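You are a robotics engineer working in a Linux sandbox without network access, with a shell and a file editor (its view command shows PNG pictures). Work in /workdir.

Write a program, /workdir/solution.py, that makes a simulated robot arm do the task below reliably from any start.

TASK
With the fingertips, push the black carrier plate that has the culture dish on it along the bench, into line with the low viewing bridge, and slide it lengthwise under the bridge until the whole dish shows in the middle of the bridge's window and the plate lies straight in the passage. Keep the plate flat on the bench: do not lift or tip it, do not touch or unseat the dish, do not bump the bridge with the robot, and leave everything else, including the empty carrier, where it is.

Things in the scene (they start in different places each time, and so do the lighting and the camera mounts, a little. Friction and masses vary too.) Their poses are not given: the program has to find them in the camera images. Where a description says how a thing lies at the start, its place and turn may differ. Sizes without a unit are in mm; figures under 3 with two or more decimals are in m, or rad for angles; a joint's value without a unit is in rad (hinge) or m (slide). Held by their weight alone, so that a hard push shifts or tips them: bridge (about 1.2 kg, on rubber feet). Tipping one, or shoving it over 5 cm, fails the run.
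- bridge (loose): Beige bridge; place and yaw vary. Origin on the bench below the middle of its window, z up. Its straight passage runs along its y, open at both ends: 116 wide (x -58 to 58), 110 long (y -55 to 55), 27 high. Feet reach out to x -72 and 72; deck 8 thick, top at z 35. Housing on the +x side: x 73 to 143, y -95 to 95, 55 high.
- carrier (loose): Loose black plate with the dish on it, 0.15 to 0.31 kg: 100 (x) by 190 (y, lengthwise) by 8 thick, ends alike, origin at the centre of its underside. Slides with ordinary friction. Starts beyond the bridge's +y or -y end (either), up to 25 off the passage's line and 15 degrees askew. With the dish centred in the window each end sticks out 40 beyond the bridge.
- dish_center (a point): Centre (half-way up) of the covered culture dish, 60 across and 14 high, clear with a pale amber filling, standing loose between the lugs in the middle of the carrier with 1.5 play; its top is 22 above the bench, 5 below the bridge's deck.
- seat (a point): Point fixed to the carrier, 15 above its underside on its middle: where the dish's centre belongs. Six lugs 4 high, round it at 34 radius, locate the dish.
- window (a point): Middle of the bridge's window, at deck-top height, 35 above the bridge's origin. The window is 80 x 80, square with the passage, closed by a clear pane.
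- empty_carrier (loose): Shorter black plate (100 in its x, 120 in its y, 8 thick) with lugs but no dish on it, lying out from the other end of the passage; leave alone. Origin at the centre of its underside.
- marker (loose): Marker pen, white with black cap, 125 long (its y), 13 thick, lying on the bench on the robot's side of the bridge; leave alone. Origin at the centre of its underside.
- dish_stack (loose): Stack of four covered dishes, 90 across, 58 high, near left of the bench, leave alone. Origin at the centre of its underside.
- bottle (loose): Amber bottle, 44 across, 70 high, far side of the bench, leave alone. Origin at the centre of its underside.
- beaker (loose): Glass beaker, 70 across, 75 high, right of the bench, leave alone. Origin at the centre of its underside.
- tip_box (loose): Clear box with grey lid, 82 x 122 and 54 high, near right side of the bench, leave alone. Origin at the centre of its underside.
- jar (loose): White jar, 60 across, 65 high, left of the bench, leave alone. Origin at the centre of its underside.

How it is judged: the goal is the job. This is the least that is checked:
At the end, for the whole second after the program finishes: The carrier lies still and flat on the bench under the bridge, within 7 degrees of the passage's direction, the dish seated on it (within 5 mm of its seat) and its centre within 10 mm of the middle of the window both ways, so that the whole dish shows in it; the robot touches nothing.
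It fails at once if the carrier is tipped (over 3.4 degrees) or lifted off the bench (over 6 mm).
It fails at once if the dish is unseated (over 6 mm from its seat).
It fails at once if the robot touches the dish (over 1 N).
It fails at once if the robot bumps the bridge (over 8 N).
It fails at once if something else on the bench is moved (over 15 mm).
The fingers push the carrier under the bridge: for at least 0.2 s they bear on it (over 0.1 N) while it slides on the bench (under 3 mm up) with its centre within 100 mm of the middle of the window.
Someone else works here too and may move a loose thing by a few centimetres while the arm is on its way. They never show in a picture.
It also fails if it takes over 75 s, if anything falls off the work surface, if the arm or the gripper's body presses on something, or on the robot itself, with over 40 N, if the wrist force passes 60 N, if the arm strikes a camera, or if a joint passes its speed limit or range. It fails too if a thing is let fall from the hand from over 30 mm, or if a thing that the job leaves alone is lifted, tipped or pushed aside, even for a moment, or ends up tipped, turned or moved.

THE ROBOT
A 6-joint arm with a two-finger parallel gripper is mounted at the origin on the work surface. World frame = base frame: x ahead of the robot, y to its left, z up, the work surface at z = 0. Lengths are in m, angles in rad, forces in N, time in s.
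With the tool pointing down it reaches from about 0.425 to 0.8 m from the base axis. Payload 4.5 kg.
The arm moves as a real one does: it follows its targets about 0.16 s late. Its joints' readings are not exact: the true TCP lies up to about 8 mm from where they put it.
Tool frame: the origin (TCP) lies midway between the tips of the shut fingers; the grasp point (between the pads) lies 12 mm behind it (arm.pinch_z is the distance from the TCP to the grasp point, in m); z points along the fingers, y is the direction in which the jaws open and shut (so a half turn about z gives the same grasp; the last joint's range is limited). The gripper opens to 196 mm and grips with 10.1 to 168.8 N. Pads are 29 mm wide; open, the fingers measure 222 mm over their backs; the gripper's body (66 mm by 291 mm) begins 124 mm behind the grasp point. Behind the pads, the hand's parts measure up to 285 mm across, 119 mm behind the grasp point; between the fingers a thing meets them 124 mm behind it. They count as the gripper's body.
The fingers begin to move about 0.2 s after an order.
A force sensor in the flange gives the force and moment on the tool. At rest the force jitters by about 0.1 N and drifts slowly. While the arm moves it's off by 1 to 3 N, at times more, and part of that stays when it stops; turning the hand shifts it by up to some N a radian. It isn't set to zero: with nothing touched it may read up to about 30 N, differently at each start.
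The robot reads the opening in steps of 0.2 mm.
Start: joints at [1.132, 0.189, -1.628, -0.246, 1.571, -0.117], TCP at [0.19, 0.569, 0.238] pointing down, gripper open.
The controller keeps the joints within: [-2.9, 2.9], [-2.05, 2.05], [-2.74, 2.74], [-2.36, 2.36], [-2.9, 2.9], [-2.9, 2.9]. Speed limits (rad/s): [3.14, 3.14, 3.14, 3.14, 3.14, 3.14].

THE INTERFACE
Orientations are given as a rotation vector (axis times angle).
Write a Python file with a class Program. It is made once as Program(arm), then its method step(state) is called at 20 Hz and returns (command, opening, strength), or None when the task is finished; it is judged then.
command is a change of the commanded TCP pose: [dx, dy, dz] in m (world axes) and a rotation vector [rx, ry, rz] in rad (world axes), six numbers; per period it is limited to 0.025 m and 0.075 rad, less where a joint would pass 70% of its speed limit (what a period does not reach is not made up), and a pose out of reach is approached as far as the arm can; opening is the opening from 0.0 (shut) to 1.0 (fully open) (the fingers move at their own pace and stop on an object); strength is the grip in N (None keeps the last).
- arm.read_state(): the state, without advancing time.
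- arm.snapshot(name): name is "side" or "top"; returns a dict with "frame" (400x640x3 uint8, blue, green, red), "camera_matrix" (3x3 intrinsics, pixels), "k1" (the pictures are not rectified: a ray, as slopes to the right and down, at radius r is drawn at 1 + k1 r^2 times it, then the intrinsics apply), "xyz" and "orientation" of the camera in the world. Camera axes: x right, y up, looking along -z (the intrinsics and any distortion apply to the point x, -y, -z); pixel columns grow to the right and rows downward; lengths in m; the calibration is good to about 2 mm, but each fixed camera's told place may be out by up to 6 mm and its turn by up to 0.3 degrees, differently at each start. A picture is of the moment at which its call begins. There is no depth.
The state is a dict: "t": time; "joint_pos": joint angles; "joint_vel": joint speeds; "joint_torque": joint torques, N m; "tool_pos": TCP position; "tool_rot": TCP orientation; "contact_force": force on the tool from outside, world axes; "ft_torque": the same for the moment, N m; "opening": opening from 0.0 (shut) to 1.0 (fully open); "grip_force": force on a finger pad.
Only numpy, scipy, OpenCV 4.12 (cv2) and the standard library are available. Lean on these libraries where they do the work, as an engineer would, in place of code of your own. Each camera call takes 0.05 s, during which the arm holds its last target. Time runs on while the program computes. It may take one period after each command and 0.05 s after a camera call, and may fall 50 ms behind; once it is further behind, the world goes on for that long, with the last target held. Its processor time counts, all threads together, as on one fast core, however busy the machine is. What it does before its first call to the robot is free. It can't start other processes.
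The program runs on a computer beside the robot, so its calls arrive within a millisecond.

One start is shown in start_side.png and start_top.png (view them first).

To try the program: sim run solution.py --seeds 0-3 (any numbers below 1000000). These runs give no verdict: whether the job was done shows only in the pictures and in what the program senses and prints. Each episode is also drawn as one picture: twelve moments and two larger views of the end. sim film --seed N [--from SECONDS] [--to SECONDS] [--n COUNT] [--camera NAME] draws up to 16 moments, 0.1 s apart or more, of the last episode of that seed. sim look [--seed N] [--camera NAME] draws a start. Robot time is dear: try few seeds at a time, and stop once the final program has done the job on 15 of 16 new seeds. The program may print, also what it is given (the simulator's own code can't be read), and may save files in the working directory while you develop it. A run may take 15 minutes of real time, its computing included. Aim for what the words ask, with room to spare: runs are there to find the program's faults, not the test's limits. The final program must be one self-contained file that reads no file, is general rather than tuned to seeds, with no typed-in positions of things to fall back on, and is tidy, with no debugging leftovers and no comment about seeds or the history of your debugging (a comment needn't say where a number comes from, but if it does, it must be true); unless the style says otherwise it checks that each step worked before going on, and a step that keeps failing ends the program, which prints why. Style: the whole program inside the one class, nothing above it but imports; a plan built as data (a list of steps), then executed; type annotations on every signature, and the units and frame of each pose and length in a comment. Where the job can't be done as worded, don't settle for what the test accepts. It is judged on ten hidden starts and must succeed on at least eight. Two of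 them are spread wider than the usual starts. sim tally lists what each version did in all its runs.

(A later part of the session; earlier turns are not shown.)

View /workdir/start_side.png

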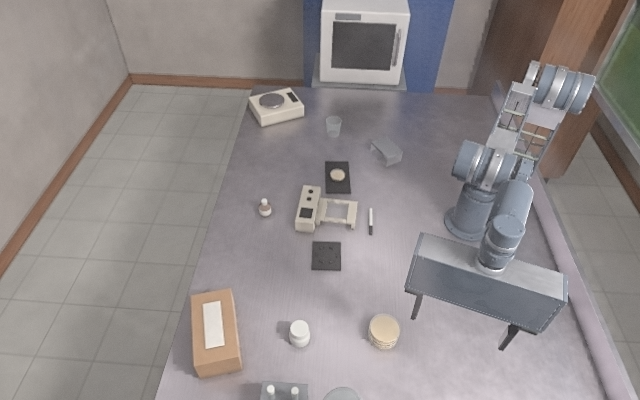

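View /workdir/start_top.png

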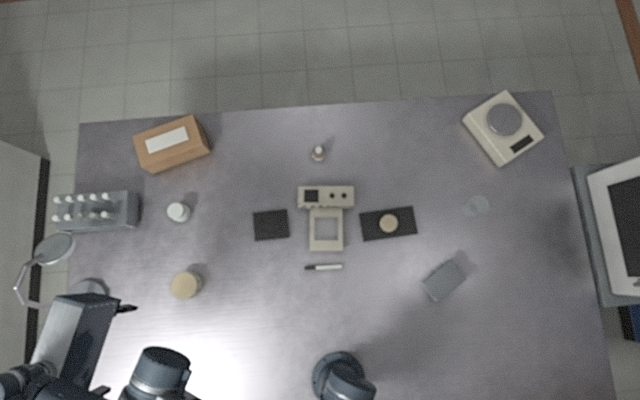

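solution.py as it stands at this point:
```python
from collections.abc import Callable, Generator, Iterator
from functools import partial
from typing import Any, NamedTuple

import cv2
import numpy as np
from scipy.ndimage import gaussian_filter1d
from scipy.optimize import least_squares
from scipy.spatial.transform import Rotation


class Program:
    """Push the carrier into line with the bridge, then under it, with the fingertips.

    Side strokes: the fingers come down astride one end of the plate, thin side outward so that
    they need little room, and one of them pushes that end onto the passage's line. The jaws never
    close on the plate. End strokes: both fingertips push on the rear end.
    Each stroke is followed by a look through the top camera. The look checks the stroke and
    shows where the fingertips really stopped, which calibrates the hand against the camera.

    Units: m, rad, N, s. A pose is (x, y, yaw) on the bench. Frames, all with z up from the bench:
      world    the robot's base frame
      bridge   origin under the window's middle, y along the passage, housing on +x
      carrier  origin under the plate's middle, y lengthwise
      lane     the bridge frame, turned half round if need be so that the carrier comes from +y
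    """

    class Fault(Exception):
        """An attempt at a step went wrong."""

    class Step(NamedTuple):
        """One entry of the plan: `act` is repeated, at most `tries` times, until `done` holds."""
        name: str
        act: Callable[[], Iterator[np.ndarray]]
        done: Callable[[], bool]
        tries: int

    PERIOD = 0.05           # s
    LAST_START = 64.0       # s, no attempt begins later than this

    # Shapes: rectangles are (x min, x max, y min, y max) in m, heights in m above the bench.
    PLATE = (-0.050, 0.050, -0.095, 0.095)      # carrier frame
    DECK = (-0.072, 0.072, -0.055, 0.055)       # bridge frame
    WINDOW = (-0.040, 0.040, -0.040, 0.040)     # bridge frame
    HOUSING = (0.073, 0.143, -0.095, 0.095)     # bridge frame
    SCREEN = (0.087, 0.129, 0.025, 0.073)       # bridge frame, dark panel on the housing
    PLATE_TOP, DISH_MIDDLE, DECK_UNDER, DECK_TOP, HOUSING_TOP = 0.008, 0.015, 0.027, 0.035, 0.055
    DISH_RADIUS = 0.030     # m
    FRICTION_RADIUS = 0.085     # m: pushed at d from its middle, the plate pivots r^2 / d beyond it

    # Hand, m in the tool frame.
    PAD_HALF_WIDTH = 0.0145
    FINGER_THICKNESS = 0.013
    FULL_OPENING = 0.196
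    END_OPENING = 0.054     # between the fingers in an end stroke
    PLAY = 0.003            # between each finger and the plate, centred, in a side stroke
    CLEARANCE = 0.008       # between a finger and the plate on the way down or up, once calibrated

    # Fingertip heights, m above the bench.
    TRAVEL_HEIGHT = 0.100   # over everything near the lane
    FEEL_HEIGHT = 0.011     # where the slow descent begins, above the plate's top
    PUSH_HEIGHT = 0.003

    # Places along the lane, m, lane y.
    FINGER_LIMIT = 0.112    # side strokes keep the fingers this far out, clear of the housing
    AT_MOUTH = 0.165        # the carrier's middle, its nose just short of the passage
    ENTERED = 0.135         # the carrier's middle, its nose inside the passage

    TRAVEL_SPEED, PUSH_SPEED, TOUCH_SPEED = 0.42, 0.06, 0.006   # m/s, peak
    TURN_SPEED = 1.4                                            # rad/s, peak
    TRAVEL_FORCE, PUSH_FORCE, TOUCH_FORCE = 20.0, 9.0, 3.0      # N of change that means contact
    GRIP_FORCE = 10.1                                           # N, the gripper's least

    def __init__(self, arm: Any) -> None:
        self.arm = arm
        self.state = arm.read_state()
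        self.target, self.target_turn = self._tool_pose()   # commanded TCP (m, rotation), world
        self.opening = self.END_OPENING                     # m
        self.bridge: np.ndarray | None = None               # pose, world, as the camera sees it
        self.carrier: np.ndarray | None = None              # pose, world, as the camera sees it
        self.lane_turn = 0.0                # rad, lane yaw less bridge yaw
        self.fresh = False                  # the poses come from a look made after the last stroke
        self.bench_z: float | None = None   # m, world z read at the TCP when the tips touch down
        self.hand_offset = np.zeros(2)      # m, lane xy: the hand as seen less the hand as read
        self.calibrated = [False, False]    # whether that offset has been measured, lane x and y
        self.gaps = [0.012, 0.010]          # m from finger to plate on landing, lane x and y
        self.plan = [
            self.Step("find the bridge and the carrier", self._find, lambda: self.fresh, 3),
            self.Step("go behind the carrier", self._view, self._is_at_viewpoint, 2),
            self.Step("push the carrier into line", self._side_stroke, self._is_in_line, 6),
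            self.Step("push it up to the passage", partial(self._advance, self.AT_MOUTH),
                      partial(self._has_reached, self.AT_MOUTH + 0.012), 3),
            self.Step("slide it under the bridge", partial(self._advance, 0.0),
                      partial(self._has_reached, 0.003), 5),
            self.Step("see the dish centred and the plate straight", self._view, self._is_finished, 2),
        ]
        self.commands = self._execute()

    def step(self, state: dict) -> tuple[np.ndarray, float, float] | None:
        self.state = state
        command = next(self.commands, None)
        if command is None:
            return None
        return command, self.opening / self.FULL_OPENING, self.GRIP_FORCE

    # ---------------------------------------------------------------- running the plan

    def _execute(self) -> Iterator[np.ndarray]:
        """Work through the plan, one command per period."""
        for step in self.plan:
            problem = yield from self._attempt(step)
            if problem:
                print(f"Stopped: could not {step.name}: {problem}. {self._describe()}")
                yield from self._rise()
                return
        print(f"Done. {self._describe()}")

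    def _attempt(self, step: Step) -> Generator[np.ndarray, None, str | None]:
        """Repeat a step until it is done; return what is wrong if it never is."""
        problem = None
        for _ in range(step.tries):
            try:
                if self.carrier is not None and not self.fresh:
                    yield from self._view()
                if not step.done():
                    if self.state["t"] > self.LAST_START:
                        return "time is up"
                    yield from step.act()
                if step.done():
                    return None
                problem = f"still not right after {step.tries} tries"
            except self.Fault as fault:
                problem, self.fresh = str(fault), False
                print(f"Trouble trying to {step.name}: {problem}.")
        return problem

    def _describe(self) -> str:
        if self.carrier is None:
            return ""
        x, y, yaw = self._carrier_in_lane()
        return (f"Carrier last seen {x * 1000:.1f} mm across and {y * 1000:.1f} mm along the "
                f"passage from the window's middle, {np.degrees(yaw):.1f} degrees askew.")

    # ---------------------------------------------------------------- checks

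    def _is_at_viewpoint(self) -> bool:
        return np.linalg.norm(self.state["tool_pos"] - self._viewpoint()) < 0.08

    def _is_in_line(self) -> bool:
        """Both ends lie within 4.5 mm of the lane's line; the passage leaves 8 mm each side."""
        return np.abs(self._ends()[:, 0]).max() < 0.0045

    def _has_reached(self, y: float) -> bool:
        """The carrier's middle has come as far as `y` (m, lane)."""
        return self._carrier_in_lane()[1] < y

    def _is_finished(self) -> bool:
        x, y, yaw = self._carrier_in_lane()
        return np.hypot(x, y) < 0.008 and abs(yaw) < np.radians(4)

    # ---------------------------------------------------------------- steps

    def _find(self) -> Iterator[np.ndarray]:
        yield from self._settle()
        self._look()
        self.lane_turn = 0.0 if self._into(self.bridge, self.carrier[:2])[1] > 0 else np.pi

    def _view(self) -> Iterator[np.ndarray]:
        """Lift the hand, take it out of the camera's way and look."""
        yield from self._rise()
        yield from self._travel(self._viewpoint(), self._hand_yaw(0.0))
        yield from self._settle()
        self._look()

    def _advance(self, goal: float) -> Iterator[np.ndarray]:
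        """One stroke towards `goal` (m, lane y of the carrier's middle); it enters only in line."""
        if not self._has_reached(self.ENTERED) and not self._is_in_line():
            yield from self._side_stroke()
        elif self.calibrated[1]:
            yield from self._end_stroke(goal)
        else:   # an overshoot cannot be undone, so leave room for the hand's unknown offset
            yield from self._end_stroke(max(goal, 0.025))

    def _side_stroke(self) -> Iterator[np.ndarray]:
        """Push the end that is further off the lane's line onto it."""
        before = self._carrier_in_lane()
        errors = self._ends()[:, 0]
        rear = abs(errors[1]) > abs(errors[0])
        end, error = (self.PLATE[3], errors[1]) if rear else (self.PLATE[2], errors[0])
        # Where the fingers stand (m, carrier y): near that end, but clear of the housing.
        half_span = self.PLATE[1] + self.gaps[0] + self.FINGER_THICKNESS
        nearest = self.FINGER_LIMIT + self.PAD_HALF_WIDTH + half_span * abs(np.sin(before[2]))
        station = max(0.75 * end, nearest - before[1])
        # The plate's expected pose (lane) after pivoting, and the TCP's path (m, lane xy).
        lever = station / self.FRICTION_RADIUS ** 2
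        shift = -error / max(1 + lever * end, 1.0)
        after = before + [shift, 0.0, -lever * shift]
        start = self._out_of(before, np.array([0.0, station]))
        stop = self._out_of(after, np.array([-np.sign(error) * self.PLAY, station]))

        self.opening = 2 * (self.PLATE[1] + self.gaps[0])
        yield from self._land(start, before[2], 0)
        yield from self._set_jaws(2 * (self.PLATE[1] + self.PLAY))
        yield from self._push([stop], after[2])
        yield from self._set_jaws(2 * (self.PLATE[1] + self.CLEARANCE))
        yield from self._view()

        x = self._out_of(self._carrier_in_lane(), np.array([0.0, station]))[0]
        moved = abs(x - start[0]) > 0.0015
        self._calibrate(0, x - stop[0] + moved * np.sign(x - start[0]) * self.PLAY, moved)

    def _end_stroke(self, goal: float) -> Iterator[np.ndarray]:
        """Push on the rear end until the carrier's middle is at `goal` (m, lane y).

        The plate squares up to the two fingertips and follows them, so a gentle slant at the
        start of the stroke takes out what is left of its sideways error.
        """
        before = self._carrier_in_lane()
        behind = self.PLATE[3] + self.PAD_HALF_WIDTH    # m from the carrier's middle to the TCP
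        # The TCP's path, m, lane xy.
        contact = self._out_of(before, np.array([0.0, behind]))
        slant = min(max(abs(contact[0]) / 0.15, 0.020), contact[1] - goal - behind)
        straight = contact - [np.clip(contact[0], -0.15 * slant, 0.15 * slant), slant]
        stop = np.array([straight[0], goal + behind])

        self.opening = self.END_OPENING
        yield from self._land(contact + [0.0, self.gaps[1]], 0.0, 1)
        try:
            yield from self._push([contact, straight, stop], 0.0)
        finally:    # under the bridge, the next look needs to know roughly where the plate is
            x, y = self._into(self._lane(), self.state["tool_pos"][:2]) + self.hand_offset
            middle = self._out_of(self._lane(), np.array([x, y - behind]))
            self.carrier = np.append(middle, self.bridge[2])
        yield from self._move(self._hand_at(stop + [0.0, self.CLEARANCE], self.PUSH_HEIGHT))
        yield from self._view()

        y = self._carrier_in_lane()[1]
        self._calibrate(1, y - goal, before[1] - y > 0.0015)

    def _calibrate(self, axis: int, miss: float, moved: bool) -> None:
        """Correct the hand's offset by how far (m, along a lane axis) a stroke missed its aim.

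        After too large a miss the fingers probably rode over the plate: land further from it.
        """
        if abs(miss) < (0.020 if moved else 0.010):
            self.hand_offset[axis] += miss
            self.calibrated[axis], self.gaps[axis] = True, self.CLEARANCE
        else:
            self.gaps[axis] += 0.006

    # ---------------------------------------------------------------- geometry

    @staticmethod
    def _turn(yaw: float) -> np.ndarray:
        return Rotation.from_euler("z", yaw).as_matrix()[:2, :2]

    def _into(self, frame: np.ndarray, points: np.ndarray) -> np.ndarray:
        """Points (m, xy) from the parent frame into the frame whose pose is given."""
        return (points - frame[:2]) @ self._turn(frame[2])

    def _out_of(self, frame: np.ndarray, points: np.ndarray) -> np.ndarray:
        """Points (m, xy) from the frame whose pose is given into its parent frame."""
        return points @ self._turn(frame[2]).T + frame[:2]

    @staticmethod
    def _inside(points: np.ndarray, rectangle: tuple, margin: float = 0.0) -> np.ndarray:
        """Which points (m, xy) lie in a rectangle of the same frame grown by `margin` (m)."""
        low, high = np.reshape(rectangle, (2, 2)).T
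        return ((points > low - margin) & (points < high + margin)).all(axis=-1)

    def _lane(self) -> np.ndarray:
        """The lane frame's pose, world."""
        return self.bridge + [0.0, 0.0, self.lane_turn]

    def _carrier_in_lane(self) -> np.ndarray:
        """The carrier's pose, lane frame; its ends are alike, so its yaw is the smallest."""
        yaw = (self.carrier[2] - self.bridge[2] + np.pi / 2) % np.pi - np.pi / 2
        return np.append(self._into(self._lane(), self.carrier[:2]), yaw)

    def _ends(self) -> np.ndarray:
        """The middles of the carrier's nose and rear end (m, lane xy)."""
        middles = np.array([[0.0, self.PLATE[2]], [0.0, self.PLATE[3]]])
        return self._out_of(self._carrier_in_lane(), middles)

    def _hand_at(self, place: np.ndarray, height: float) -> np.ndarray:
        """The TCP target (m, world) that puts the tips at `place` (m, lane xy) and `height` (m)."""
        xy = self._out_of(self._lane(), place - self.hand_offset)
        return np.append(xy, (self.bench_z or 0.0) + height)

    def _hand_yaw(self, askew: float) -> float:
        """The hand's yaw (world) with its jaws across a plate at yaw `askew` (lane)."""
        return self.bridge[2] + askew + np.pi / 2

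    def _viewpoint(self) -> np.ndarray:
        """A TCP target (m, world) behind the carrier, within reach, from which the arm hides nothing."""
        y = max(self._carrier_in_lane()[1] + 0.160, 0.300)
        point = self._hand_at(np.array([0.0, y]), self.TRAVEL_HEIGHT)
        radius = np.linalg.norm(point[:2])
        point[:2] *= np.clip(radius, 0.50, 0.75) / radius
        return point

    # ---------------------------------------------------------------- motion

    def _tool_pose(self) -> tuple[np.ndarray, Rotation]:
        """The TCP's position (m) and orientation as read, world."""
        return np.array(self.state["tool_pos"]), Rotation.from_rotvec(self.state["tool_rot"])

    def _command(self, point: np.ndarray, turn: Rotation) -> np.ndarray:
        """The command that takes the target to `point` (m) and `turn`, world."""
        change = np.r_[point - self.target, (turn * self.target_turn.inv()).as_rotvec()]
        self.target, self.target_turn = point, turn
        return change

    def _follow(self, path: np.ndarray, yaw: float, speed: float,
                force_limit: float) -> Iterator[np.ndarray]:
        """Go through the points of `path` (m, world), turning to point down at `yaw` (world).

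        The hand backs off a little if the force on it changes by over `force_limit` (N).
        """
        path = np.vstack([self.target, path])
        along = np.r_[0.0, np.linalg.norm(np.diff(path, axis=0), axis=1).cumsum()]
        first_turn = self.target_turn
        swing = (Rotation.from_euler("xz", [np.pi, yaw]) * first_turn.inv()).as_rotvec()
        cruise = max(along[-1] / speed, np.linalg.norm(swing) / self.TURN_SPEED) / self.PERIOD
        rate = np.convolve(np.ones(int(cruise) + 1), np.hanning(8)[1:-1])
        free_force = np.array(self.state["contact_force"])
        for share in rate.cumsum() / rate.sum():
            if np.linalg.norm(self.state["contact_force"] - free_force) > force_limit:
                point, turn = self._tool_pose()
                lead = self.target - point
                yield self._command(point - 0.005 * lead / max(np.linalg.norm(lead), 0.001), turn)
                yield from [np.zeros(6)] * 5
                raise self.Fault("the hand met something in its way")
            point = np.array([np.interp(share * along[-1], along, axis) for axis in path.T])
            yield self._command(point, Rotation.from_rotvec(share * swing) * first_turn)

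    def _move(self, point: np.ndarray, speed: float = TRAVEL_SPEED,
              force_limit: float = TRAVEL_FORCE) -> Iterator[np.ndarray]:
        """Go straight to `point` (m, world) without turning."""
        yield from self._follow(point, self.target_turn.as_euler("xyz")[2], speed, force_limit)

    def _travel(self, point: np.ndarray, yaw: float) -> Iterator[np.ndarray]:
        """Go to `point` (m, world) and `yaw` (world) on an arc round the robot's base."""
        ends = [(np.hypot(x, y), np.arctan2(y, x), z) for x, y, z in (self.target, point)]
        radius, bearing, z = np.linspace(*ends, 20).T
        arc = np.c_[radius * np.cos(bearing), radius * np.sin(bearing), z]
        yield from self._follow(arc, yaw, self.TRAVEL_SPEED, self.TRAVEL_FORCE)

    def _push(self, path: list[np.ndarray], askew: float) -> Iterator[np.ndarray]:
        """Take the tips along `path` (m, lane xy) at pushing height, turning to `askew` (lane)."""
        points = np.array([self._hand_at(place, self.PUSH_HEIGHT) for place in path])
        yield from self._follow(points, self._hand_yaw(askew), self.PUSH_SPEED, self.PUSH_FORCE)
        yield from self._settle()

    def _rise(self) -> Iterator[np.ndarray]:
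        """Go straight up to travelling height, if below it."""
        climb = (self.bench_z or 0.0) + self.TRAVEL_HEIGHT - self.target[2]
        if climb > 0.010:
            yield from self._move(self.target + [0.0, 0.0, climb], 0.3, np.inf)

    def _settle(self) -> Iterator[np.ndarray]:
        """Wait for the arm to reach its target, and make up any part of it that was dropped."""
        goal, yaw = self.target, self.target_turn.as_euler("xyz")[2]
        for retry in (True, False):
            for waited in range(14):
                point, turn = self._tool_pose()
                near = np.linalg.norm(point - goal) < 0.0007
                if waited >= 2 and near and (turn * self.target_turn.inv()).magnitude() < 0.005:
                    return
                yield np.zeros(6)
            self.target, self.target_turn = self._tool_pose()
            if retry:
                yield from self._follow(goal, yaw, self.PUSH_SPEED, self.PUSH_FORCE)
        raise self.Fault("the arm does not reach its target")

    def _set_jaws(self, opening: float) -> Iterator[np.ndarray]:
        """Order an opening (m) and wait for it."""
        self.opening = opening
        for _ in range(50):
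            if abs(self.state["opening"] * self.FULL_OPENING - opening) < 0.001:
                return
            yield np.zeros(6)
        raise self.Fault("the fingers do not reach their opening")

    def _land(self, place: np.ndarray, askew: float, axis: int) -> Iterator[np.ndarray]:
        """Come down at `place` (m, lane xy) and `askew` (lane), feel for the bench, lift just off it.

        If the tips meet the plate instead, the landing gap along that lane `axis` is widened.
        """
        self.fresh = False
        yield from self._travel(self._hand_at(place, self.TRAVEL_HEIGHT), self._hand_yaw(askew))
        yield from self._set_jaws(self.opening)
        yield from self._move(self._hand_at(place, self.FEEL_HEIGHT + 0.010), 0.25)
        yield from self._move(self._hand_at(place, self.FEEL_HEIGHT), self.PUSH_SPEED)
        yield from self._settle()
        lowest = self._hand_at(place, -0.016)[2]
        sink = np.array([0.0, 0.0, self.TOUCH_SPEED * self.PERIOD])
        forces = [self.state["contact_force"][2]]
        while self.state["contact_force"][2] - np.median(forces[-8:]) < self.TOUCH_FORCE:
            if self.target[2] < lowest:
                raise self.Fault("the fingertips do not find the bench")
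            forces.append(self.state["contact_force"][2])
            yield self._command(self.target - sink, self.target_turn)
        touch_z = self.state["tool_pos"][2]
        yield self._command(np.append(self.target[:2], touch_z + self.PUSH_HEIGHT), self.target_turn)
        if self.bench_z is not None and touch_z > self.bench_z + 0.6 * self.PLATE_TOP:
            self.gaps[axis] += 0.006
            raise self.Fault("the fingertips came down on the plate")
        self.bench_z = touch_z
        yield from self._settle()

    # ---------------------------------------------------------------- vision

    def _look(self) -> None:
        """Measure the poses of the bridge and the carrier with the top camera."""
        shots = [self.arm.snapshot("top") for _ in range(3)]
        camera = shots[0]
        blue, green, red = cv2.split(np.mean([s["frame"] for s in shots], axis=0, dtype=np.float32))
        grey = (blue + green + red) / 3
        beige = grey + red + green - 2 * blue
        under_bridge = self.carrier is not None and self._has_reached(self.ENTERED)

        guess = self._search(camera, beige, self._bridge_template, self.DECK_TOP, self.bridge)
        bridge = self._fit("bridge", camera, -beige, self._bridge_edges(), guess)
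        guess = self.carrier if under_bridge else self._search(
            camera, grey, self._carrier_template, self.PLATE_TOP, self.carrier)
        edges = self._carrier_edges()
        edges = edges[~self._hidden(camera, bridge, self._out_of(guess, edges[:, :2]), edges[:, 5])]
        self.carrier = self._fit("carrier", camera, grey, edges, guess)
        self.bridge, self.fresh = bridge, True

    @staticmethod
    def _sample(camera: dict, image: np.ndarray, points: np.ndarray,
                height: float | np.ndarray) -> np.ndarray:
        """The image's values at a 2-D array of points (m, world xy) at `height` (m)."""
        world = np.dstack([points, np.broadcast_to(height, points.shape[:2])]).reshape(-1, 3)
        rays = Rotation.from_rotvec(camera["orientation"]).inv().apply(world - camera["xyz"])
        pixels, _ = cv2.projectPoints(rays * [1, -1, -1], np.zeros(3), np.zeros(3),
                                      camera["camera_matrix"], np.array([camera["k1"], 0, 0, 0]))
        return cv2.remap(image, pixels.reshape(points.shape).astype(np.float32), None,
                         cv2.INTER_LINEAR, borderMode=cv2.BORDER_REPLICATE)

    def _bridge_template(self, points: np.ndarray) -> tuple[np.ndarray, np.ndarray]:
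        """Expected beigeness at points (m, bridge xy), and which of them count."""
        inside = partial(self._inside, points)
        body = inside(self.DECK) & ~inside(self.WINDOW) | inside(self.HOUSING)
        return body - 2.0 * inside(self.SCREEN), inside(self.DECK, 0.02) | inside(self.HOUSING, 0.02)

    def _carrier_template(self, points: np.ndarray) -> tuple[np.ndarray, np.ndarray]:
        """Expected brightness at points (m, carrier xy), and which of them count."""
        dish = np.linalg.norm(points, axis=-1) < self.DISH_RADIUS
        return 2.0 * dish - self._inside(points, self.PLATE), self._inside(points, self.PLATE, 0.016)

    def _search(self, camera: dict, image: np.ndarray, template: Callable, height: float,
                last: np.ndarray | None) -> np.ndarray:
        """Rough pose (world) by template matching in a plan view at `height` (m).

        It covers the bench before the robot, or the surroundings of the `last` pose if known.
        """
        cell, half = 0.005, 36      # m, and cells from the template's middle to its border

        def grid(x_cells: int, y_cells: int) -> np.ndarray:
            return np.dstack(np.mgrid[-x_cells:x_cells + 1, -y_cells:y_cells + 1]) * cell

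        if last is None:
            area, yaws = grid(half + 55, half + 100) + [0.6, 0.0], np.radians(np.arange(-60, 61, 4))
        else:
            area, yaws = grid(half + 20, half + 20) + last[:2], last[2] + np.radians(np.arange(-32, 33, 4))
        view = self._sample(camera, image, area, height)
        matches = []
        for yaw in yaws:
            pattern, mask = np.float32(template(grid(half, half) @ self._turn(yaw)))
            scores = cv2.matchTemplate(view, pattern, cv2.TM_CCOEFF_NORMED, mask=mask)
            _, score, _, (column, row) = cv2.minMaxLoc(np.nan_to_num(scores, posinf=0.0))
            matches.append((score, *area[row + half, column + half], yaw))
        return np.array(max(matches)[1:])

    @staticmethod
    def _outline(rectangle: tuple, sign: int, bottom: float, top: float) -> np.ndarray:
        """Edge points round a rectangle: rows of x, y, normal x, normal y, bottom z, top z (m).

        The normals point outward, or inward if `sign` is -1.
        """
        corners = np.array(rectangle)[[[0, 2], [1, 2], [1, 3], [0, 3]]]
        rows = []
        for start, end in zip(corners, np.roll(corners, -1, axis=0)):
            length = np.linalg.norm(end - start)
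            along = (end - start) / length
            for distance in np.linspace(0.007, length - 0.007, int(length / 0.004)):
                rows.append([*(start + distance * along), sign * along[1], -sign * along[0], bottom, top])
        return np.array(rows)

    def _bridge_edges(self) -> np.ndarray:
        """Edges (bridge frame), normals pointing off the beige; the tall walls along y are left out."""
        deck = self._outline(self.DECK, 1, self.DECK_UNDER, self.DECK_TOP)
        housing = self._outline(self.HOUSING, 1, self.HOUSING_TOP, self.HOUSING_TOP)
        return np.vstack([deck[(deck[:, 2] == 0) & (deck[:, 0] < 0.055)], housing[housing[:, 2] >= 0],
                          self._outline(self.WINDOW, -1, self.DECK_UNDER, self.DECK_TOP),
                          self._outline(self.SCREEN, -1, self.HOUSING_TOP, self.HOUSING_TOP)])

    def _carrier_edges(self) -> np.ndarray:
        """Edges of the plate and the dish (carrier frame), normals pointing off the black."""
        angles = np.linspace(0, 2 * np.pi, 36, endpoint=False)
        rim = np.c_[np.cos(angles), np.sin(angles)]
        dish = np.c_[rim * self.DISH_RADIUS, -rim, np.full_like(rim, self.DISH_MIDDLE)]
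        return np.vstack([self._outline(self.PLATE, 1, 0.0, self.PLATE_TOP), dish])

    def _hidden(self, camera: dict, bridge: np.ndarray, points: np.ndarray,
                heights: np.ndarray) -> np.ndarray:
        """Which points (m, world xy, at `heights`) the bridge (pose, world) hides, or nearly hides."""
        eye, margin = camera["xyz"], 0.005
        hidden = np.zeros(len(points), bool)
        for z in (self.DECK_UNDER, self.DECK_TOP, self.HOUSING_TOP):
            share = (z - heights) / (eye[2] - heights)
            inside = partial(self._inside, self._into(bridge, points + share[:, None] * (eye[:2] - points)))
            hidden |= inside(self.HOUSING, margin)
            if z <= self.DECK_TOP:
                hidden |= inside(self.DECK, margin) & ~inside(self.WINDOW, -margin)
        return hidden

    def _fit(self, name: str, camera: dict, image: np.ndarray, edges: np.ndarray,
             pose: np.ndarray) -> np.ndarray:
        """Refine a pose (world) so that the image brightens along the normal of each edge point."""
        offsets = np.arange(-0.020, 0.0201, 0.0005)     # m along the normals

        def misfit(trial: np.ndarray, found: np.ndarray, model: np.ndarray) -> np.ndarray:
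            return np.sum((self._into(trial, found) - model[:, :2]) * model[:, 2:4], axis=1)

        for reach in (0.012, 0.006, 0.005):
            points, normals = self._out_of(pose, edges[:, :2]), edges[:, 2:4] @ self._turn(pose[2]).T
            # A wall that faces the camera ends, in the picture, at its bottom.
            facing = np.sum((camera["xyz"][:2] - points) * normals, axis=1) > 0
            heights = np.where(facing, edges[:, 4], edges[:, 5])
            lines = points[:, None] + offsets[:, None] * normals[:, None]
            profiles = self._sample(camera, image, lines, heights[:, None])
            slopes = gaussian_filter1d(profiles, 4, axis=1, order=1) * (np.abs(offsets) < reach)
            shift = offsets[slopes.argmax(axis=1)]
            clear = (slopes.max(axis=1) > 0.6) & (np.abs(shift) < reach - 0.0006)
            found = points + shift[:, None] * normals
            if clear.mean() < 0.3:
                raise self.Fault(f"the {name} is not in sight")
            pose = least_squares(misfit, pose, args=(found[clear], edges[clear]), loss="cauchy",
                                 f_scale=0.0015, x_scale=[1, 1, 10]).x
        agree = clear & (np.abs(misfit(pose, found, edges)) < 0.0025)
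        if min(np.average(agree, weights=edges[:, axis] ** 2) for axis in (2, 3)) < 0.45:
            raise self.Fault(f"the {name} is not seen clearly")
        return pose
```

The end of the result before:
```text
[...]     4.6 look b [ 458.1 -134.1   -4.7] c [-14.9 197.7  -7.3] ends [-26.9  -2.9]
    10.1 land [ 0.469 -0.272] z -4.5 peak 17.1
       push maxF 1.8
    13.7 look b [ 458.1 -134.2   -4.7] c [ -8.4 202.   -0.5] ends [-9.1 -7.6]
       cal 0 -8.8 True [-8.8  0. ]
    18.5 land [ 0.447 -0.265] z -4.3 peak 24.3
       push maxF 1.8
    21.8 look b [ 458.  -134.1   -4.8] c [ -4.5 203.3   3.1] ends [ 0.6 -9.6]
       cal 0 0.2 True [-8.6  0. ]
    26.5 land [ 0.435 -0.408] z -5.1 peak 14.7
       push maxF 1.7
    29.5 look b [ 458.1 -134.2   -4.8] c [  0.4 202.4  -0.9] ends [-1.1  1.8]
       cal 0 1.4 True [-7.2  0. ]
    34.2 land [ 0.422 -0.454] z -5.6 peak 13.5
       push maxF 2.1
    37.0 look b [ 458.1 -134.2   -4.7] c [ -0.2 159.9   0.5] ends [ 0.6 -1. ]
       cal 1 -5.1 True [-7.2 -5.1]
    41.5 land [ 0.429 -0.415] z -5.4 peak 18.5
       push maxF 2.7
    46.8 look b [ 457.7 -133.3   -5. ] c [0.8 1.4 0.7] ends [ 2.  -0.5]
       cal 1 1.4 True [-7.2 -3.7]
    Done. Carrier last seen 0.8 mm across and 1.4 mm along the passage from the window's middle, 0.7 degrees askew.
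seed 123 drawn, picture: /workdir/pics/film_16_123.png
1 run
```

```bash
cd /workdir; python3 - <<'E'
s=open('solution.py').read()
i=s.index("        After too large a miss");j=s.index("    # ---",i)
s=s[:i]+'''        A plate that did not follow was either not reached or ridden over, so the next stroke
        aims a little further and lands further from it.
        """
        if moved and abs(miss) < 0.020:
            self.hand_offset[axis] += miss
            self.calibrated[axis], self.gaps[axis] = True, self.CLEARANCE
        else:
            self.hand_offset[axis] += np.clip(miss, -0.003, 0.003)
            self.gaps[axis] += 0.006

'''+s[j:]
s=s.replace("0.42, 0.06, 0.006   #","0.42, 0.06, 0.005   #")
open('solution.py','w').write(s)
E
./mkdev.sh; sim film --seed 123 --from 24.5 --to 29 --n 6 --camera side; for s in 140 133 145; do sim run dev.py --seeds $s; done; sim tally
```

View /workdir/pics/film_16_123.png

```text
picture: /workdir/pics/part_2_123.png
seed 140: ran (31.02 s, 0.62 s of it while the program computed)
  peaks (forces smoothed over 0.04 s; joint_speed as a share of its limit): {'wrist_N': 16.48, 'joint_speed': 0.3}
  printed:
    tag 49854
    0.1 look b [462.2 112.7  -4.4] c [  6.5 203.6  -8.1] ends [-7.  19.9]
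    2.3 look b [462.2 112.6  -4.5] c [  6.7 203.6  -8.2] ends [-6.9 20.3]
    8.5 land [0.5   0.385] z -5.9 peak 15.0
       push maxF 2.2
    11.5 look b [462.2 112.6  -4.5] c [ -2.4 202.1  -0.6] ends [-3.4 -1.5]
       cal 0 -0.8 True [-0.8  0. ]
    16.5 land [0.487 0.433] z -6.1 peak 10.8
       push maxF 1.7
    19.4 look b [462.2 112.7  -4.5] c [  0.1 170.7  -0.1] ends [-0.1  0.3]
       cal 1 5.7 True [-0.8  5.7]
    24.2 land [0.485 0.394] z -5.9 peak 12.6
       push maxF 2.2
    29.6 look b [462.  112.9  -4.5] c [ 1.1 -1.1  0.6] ends [2.1 0. ]
       cal 1 -1.1 True [-0.8  4.6]
    Done. Carrier last seen 1.1 mm across and -1.1 mm along the passage from the window's middle, 0.6 degrees askew.
seed 140 drawn, picture: /workdir/pics/film_17_140.png
1 run
seed 133: ran (53.23 s, 1.13 s of it while the program computed)
  peaks (forces smoothed over 0.04 s; joint_speed as a share of its limit): {'wrist_N': 33.78, 'joint_speed': 0.29}
  printed:
    tag 7930
    0.1 look b [507.2 -79.5   1.3] c [   3.3 -203.4   10.4] ends [ 20.4 -13.7]
    4.6 look b [507.2 -79.5   1.2] c [ -3.8 203.4  10.5] ends [ 13.5 -21.2]
    10.8 land [ 0.53  -0.353] z -5.5 peak 12.8
       push maxF 1.9
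    14.1 look b [507.1 -79.5   1.2] c [  0.7 199.7   5.5] ends [ 9.8 -8.5]
       cal 0 -7.9 True [-7.9  0. ]
    19.1 land [ 0.495 -0.213] z -4.5 peak 16.9
       push maxF 1.6
    22.5 look b [507.2 -79.5   1.2] c [ -4.3 200.7   1.8] ends [-1.4 -7.3]
       cal 0 -0.9 True [-8.8  0. ]
    27.6 land [ 0.511 -0.351] z -5.3 peak 9.7
       push maxF 1.8
    30.6 look b [507.1 -79.6   1.2] c [ -1.  199.5  -1.2] ends [-2.9  0.9]
       cal 0 0.6 True [-8.2  0. ]
    Trouble trying to push it up to the passage: the hand met something in its way.
    34.2 look b [507.1 -79.5   1.2] c [ -1.4 199.7  -0.9] ends [-2.9  0.2]
    39.0 land [ 0.505 -0.399] z -5.9 peak 13.7
       push maxF 1.8
    41.8 look b [507.2 -79.8   1.4] c [  0.6 164.9  -0.4] ends [-0.1  1.4]
       cal 1 -0.1 True [-8.2 -0.1]
    46.4 land [ 0.504 -0.362] z -5.6 peak 10.7
       push maxF 2.7
    51.7 look b [507.3 -79.7   1.4] c [-1.2 -0.8  0.2] ends [-0.9 -1.6]
       cal 1 -0.8 True [-8.2 -0.8]
    Done. Carrier last seen -1.2 mm across and -0.8 mm along the passage from the window's middle, 0.2 degrees askew.
seed 133 drawn, picture: /workdir/pics/film_18_133.png
1 run
seed 145: ran (33.98 s, 0.63 s of it while the program computed)
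  peaks (forces smoothed over 0.04 s; joint_speed as a share of its limit): {'wrist_N': 17.53, 'joint_speed': 0.32}
  printed:
    tag 5650
    0.1 look b [ 450.8 -131.9   -5.1] c [ -11.2 -196.2    7.7] ends [  1.5 -23.9]
    4.6 look b [ 450.7 -131.9   -5.2] c [ 11.1 196.2   7.8] ends [24.  -1.8]
    10.6 land [ 0.419 -0.267] z -4.0 peak 17.7
       push maxF 2.1
    14.2 look b [ 450.6 -131.9   -5.1] c [ -3.7 197.7  -0.1] ends [-3.9 -3.5]
       cal 0 -3.0 True [-3.  0.]
    19.5 land [ 0.423 -0.448] z -5.6 peak 10.8
       push maxF 2.6
    22.3 look b [ 450.6 -132.4   -5. ] c [  1.4 163.2   0.4] ends [2.  0.8]
       cal 1 -1.8 True [-3.  -1.8]
    27.0 land [ 0.422 -0.413] z -5.3 peak 13.7
       push maxF 2.6
    32.5 look b [ 450.4 -131.8   -5.2] c [0.4 2.1 0.4] ends [ 1.1 -0.3]
       cal 1 2.1 True [-3.   0.3]
    Done. Carrier last seen 0.4 mm across and 2.1 mm along the passage from the window's middle, 0.4 degrees askew.
seed 145 drawn, picture: /workdir/pics/film_19_145.png
1 run
version 1, probe.py: 1 runs, on seeds 0; peak wrist force 0 N, highest fall 0 mm, largest shift of a thing to be left alone 0 mm
version 2, probe.py: 5 runs, on seeds 1,5,9-10,12; peak wrist force 0 N, highest fall 0 mm, largest shift of a thing to be left alone 0 mm
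version 3, probe2.py: 2 runs, on seeds 1,9; peak wrist force 52 N, highest fall 0 mm, largest shift of a thing to be left alone 0 mm
version 4, dev.py: 6 runs, on seeds 5,12,20-23; peak wrist force 62 N, highest fall 0 mm, largest shift of a thing to be left alone 9 mm
version 5, dev.py: 2 runs, on seeds 21,123; peak wrist force 24 N, highest fall 0 mm, largest shift of a thing to be left alone 0 mm
version 6, dev.py: 3 runs, on seeds 133,140,145; peak wrist force 34 N, highest fall 2 mm, largest shift of a thing to be left alone 101 mm
The program as it stands hasn't run.
```

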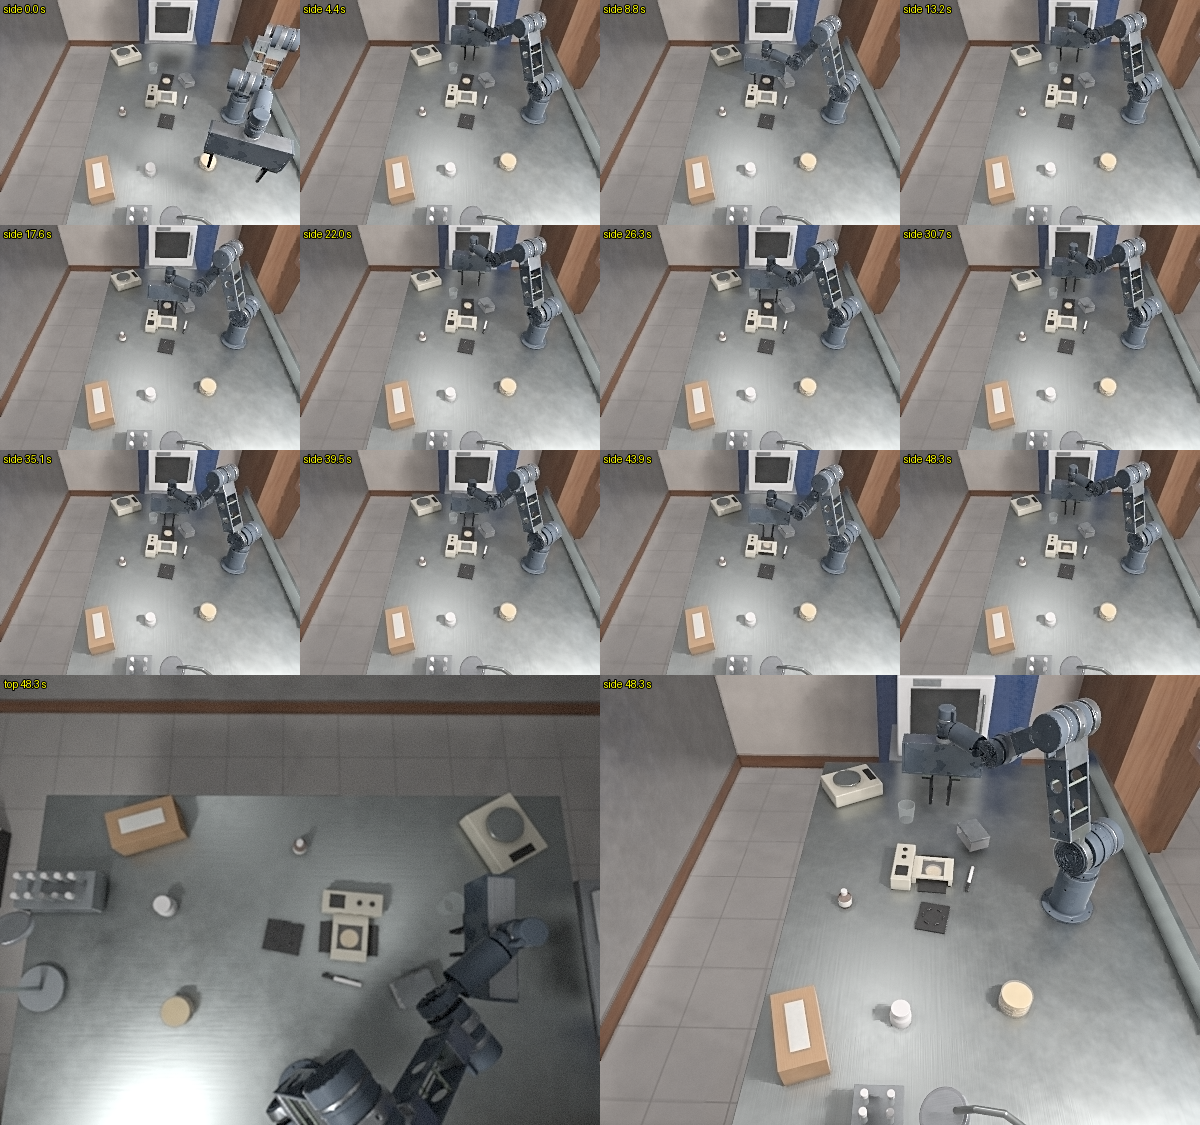

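```bash
cd /workdir; sim film --seed 133 --from 31.4 --to 33 --n 9 --camera side; cat > bv.py <<'E'
import sys,pickle,cv2,numpy as np
from solution import Program
log,looks=pickle.load(open(f'data/r{sys.argv[1]}.pkl','rb'));out=[]
for i in map(int,sys.argv[2:]):
    t,sh,pri,b,c,lt=looks[i];f=np.mean([s['frame'] for s in sh],0).astype(np.float32)
    G=np.dstack(np.meshgrid(np.arange(.16,-.16,-.0005),np.arange(-.12,.44,.0005),indexing='ij'))
    W=G@Program._turn(b[2]+lt).T+b[:2]
    im=np.hstack([Program._sample(sh[0],f,W,z) for z in(0.,)]);im=np.clip((im-40)*1.8,0,255).astype(np.uint8).copy()
    for y in range(-100,440,50): cv2.putText(im,'|'+str(y),(int((y+120)*2)-2,630),0,.5,(0,255,255))
    out.append(im)
cv2.imwrite('v.png',np.vstack(out))
E
python3 bv.py 7930 0 4
```

View /workdir/v.png

View /workdir/pics/part_3_133.png

```text
picture: /workdir/pics/part_3_133.png
```

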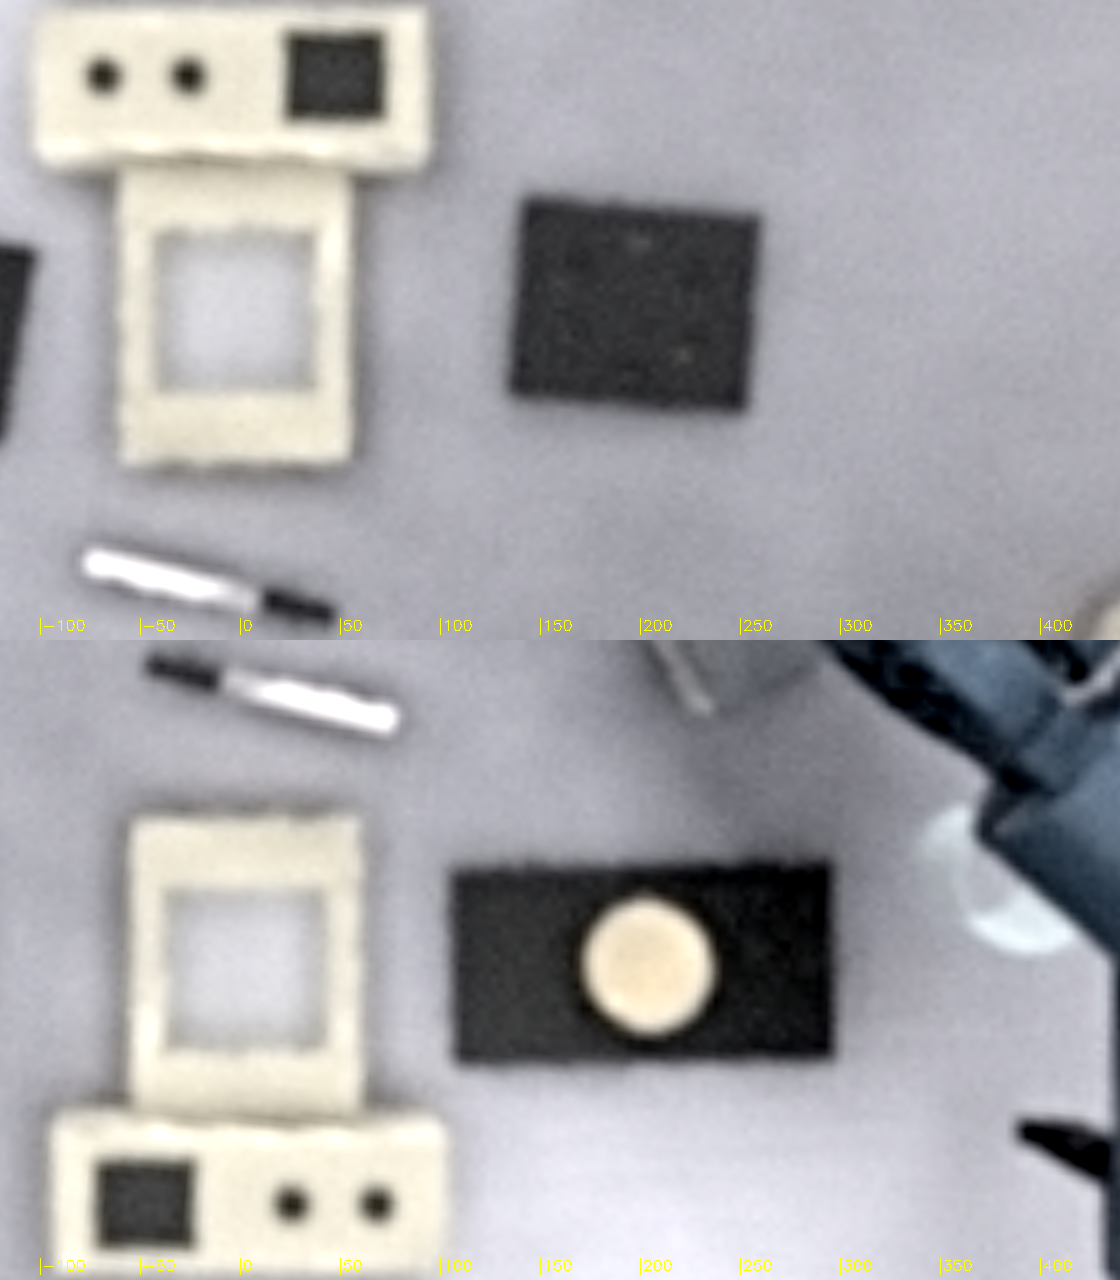

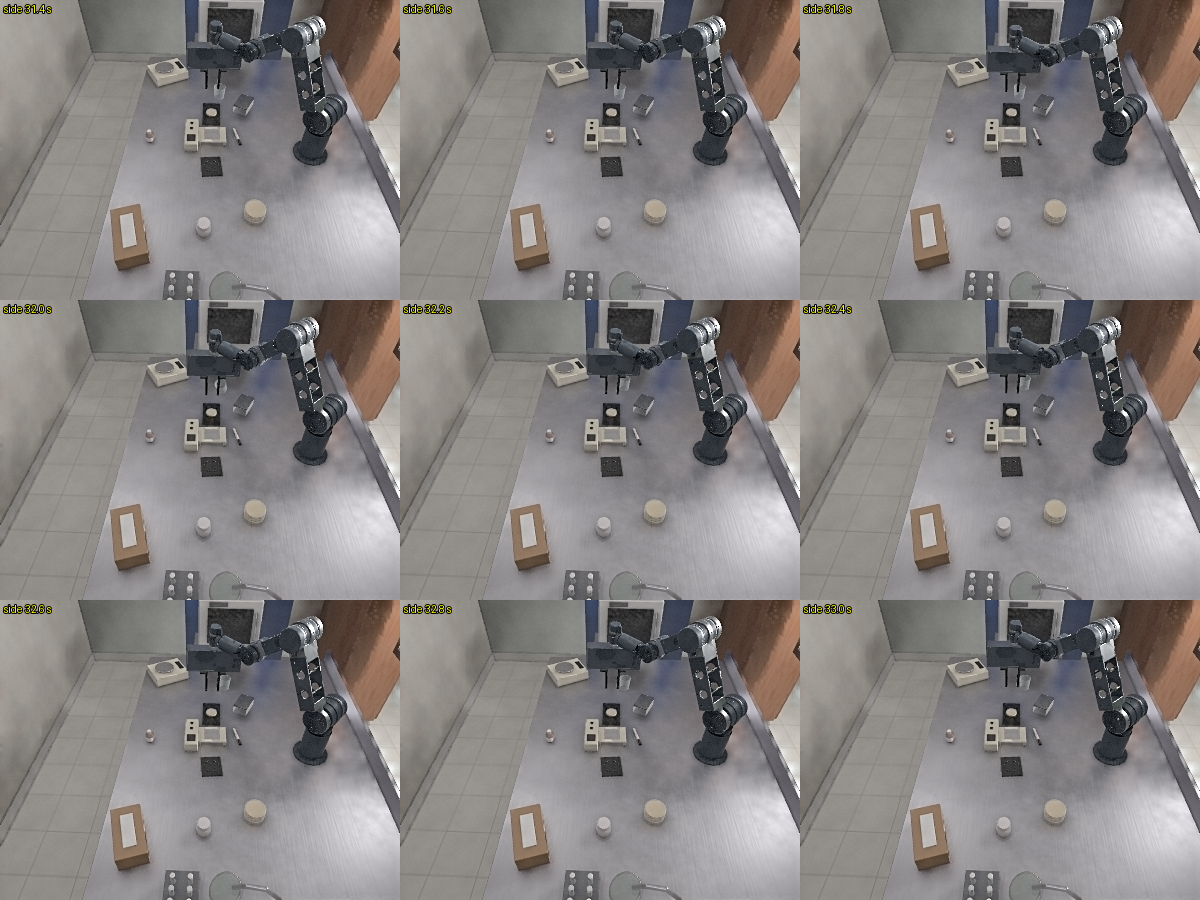

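```bash
cd /workdir; cat > edit.py <<'E'
s=open('solution.py').read()
def between(a,b,new):
    global s
    i=s.index(a);j=s.index(b,i);s=s[:i]+new+s[j:]
def rep(a,b):
    global s
    assert s.count(a)==1,a
    s=s.replace(a,b)
rep("self.gaps = [0.012, 0.010]","self.gaps = [0.012, 0.003]")
rep('''        yield from self._land(start, before[2], 0)
''','''        yield from self._come_down(start, before[2])
        if not (yield from self._feel_for_bench()):
            self.gaps[0] += 0.006
            raise self.Fault("a fingertip came down on the plate")
''')
rep('''        yield from self._land(contact + [0.0, self.gaps[1]], 0.0, 1)
''','''        yield from self._land_behind(contact)
''')
between('    def _land(','    # ---------------------------------------------------------------- vision','''    def _come_down(self, place: np.ndarray, askew: float) -> Iterator[np.ndarray]:
        """Bring the tips to `place` (m, lane xy) and `askew` (lane), just higher than the plate."""
        self.fresh = False
        yield from self._travel(self._hand_at(place, self.TRAVEL_HEIGHT), self._hand_yaw(askew))
        yield from self._set_jaws(self.opening)
        yield from self._move(self._hand_at(place, self.FEEL_HEIGHT + 0.010), 0.25)
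        yield from self._move(self._hand_at(place, self.FEEL_HEIGHT), self.PUSH_SPEED)

    def _feel_for_bench(self) -> Generator[np.ndarray, None, bool]:
        """Sink until the tips touch, and lift just off; return False if they met the plate instead."""
        yield from self._settle()
        lowest = (self.bench_z or 0.0) - 0.016      # m, world z
        sink = np.array([0.0, 0.0, self.TOUCH_SPEED * self.PERIOD])
        forces = [self.state["contact_force"][2]]
        while self.state["contact_force"][2] - np.median(forces[-8:]) < self.TOUCH_FORCE:
            if self.target[2] < lowest:
                raise self.Fault("the fingertips do not find the bench")
            forces.append(self.state["contact_force"][2])
            yield self._command(self.target - sink, self.target_turn)
        touch_z = self.state["tool_pos"][2]
        yield self._command(np.append(self.target[:2], touch_z + self.PUSH_HEIGHT), self.target_turn)
        yield from self._settle()
        on_bench = self.bench_z is None or touch_z < self.bench_z + self.PLATE_TOP / 2
        if on_bench:
            self.bench_z = touch_z
        return on_bench

    def _land_behind(self, contact: np.ndarray) -> Iterator[np.ndarray]:
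        """Find the bench just behind `contact` (m, lane xy: the TCP when it touches the rear end).

        Something may stand close behind the plate, so the fingers come down over the plate
        itself and edge back no further than they have to.
        """
        yield from self._come_down(contact - [0.0, 0.010], 0.0)
        for gap in self.gaps[1] + 0.004 * np.arange(5):
            yield from self._move(self._hand_at(contact + [0.0, gap], self.FEEL_HEIGHT), self.PUSH_SPEED)
            if (yield from self._feel_for_bench()):
                return
        raise self.Fault("the fingertips do not find the end of the plate")

''')
rep('''self._side_stroke, self._is_in_line, 6),''','''self._side_stroke,
                      lambda: self._is_in_line() and self.bench_z is not None, 6),''')
open('solution.py','w').write(s)
s=open('mkdev.sh').read()
between("    def _land","    def _push",'''    def _feel_for_bench(s):
        r=yield from super()._feel_for_bench()
        f=[l[1]['contact_force'][2] for l in s.log[-14:]]
        print(f"{s.state['t']:.1f} feel",r,s.target[:2].round(3),'z',round(s.target[2]*1e3-3,1),'peak',round(max(f)-np.median(f),1))
        return r
''')
open('mkdev.sh','w').write(s)
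E
python3 edit.py; ./mkdev.sh; sim run dev.py --seeds 133; sim run dev.py --seeds 24-27; sim tally | tail -2
```

```text
seed 133: ran (51.18 s, 0.88 s of it while the program computed)
  peaks (forces smoothed over 0.04 s; joint_speed as a share of its limit): {'wrist_N': 16.79, 'joint_speed': 0.29}
  printed:
    tag 7930
    0.1 look b [507.2 -79.5   1.3] c [   3.3 -203.4   10.4] ends [ 20.4 -13.7]
    4.6 look b [507.2 -79.5   1.2] c [ -3.8 203.4  10.5] ends [ 13.5 -21.2]
    10.8 feel True [ 0.53  -0.353] z -5.5 peak 12.8
       push maxF 1.9
    14.1 look b [507.1 -79.5   1.2] c [  0.7 199.7   5.5] ends [ 9.8 -8.5]
       cal 0 -7.9 True [-7.9  0. ]
    19.1 feel True [ 0.495 -0.213] z -4.5 peak 16.9
       push maxF 1.6
    22.5 look b [507.2 -79.5   1.2] c [ -4.3 200.7   1.8] ends [-1.4 -7.3]
       cal 0 -0.9 True [-8.8  0. ]
    27.6 feel True [ 0.511 -0.351] z -5.3 peak 9.7
       push maxF 1.8
    30.6 look b [507.1 -79.6   1.2] c [ -1.  199.5  -1.2] ends [-2.9  0.9]
       cal 0 0.6 True [-8.2  0. ]
    36.2 feel True [ 0.504 -0.392] z -5.8 peak 11.8
       push maxF 2.6
    38.9 look b [507.2 -79.8   1.4] c [ -0.3 164.9  -0.1] ends [-0.5 -0.2]
       cal 1 -0.1 True [-8.2 -0.1]
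    44.2 feel True [ 0.506 -0.362] z -5.7 peak 11.3
       push maxF 2.6
    49.7 look b [507.3 -79.5   1.3] c [-0.9 -0.8 -0.1] ends [-1.  -0.7]
       cal 1 -0.8 True [-8.2 -0.9]
    Done. Carrier last seen -0.9 mm across and -0.8 mm along the passage from the window's middle, -0.1 degrees askew.
seed 133 drawn, picture: /workdir/pics/film_20_133.png
1 run
seed 24: ran (46.78 s, 0.68 s of it while the program computed)
  peaks (forces smoothed over 0.04 s; joint_speed as a share of its limit): {'wrist_N': 16.1, 'joint_speed': 0.3}
  printed:
    tag 7028
    0.1 look b [499.  -37.7   0.3] c [  13.  -198.2  -11.9] ends [-6.6 32.6]
    4.3 look b [498.8 -37.6   0.4] c [-12.9 198.4 -12. ] ends [-32.6   6.8]
    10.4 feel True [ 0.525 -0.181] z -4.6 peak 13.4
       push maxF 2.0
    14.0 look b [498.7 -37.5   0.5] c [  3.6 200.7  -0.9] ends [2.1 5.1]
       cal 0 0.4 True [0.4 0. ]
    19.0 feel True [ 0.497 -0.309] z -4.9 peak 10.5
       push maxF 2.0
    21.9 look b [498.8 -37.5   0.4] c [  1.4 200.    1.2] ends [ 3.4 -0.7]
       cal 0 -0.4 True [0. 0.]
    25.9 feel False [ 0.502 -0.35 ] z 2.4 peak 4.0
    28.2 feel False [ 0.502 -0.354] z 2.2 peak 4.6
    32.0 feel True [ 0.502 -0.358] z -5.6 peak 14.5
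       push maxF 2.2
    34.8 look b [498.9 -37.9   0.5] c [  0.  156.3  -0.2] ends [-0.4  0.4]
       cal 1 -8.7 True [ 0.  -8.7]
    40.0 feel True [ 0.501 -0.32 ] z -5.4 peak 13.9
       push maxF 2.7
    45.3 look b [498.5 -37.6   0.3] c [-0.1  0.9  0.7] ends [ 1.  -1.2]
       cal 1 0.9 True [ 0.  -7.8]
    Done. Carrier last seen -0.1 mm across and 0.9 mm along the passage from the window's middle, 0.7 degrees askew.
seed 25: ran (43.37 s, 0.62 s of it while the program computed)
  peaks (forces smoothed over 0.04 s; joint_speed as a share of its limit): {'wrist_N': 12.82, 'joint_speed': 0.28}
  printed:
    tag 10913
    0.1 look b [619.6 -78.   -2. ] c [ -17.8 -209.6    8. ] ends [ -4.5 -31. ]
    4.5 look b [619.8 -78.2  -1.9] c [ 18.4 209.9   8.1] ends [31.7  5. ]
    10.7 feel True [ 0.587 -0.216] z -5.3 peak 10.1
       push maxF 2.5
    14.5 look b [619.8 -78.2  -1.8] c [  5.1 211.5  -2.9] ends [ 0.3 10. ]
       cal 0 0.9 True [0.9 0. ]
    19.6 feel True [ 0.603 -0.36 ] z -6.1 peak 8.5
       push maxF 2.1
    22.6 look b [619.8 -78.1  -1.9] c [  0.7 210.1   0.7] ends [ 2.  -0.5]
       cal 0 -0.2 True [0.8 0. ]
    28.3 feel True [ 0.611 -0.401] z -6.8 peak 11.1
       push maxF 2.9
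    31.2 look b [619.8 -78.3  -1.8] c [  1.  164.9   0.5] ends [1.8 0.2]
       cal 1 -0.1 True [ 0.8 -0.1]
    36.5 feel True [ 0.612 -0.361] z -6.5 peak 9.1
       push maxF 3.2
    41.9 look b [619.5 -77.8  -2.1] c [0.7 0.3 1. ] ends [ 2.3 -0.9]
       cal 1 0.3 True [0.8 0.1]
    Done. Carrier last seen 0.7 mm across and 0.3 mm along the passage from the window's middle, 1.0 degrees askew.
seed 26: ran (48.77 s, 0.87 s of it while the program computed)
  peaks (forces smoothed over 0.04 s; joint_speed as a share of its limit): {'wrist_N': 13.89, 'joint_speed': 0.29}
  printed:
    tag 35950
    0.1 look b [617.4  32.6   3.3] c [ 16.8 203.1  -9.3] ends [ 1.5 32.2]
    2.6 look b [617.3  32.7   3.4] c [ 17.3 202.8  -9.7] ends [ 1.3 33.3]
    9.0 feel True [0.631 0.307] z -6.4 peak 11.6
       push maxF 2.2
    12.2 look b [617.2  32.7   3.3] c [  1.  201.6   3.4] ends [ 6.7 -4.7]
       cal 0 -3.4 True [-3.4  0. ]
    17.3 feel True [0.618 0.164] z -5.6 peak 12.9
       push maxF 1.2
    20.5 look b [617.3  32.7   3.4] c [ -1.  202.1   2.1] ends [ 2.6 -4.5]
       cal 0 2.3 True [-1.  0.]
    25.6 feel True [0.598 0.305] z -6.0 peak 12.4
       push maxF 1.7
    28.3 look b [617.3  32.7   3.4] c [ -0.5 202.    1.4] ends [ 1.8 -2.9]
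       cal 0 -5.6 False [-4.  0.]
    33.8 feel True [0.599 0.347] z -6.5 peak 10.2
       push maxF 2.1
    36.5 look b [617.2  32.7   3.3] c [  1.6 168.6  -0.4] ends [0.9 2.2]
       cal 1 3.6 True [-4.   3.6]
    41.9 feel True [0.607 0.315] z -6.4 peak 11.8
       push maxF 2.5
    47.3 look b [616.9  32.8   3.3] c [-1.   0.3 -0.5] ends [-1.8 -0.2]
       cal 1 0.3 True [-4.   3.9]
    Done. Carrier last seen -1.0 mm across and 0.3 mm along the passage from the window's middle, -0.5 degrees askew.
seed 27: ran (41.85 s, 0.7 s of it while the program computed)
  peaks (forces smoothed over 0.04 s; joint_speed as a share of its limit): {'wrist_N': 12.67, 'joint_speed': 0.26}
  printed:
    tag 17205
    0.1 look b [657.5  94.3  -3.1] c [  -9.4 -196.5   -8.6] ends [-23.6   4.8]
    4.0 look b [657.5  94.3  -3.1] c [  9.2 196.6  -8.5] ends [-4.8 23.2]
    10.2 feel True [ 0.623 -0.171] z -5.6 peak 11.2
       push maxF 3.2
    13.4 look b [657.5  94.3  -3.1] c [ -6.8 194.4   3.2] ends [ -1.5 -12.1]
       cal 0 -10.2 True [-10.2   0. ]
    18.4 feel True [ 0.644 -0.171] z -5.8 peak 11.2
       push maxF 2.0
    21.4 look b [657.5  94.3  -3.1] c [ -1.4 193.2  -1.4] ends [-3.6  0.9]
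       cal 0 0.5 True [-9.7  0. ]
    26.9 feel True [ 0.63 -0.21] z -6.1 peak 9.9
       push maxF 4.0
    29.4 look b [657.5  94.2  -3. ] c [  1.3 166.8   0.7] ends [2.5 0.1]
       cal 1 1.8 True [-9.7  1.8]
    34.8 feel True [ 0.633 -0.187] z -6.1 peak 11.3
       push maxF 3.3
    40.3 look b [657.2  94.5  -3.1] c [ 1.7 -0.4  0.4] ends [2.4 1. ]
       cal 1 -0.4 True [-9.7  1.4]
    Done. Carrier last seen 1.7 mm across and -0.4 mm along the passage from the window's middle, 0.4 degrees askew.
seed 24 drawn, picture: /workdir/pics/film_24_24.png
seed 25 drawn, picture: /workdir/pics/film_24_25.png
seed 26 drawn, picture: /workdir/pics/film_24_26.png
seed 27 drawn, picture: /workdir/pics/film_24_27.png
4 run
version 7, dev.py: 5 runs, on seeds 24-27,133; peak wrist force 17 N, highest fall 0 mm, largest shift of a thing to be left alone 0 mm
The program as it stands hasn't run.
```

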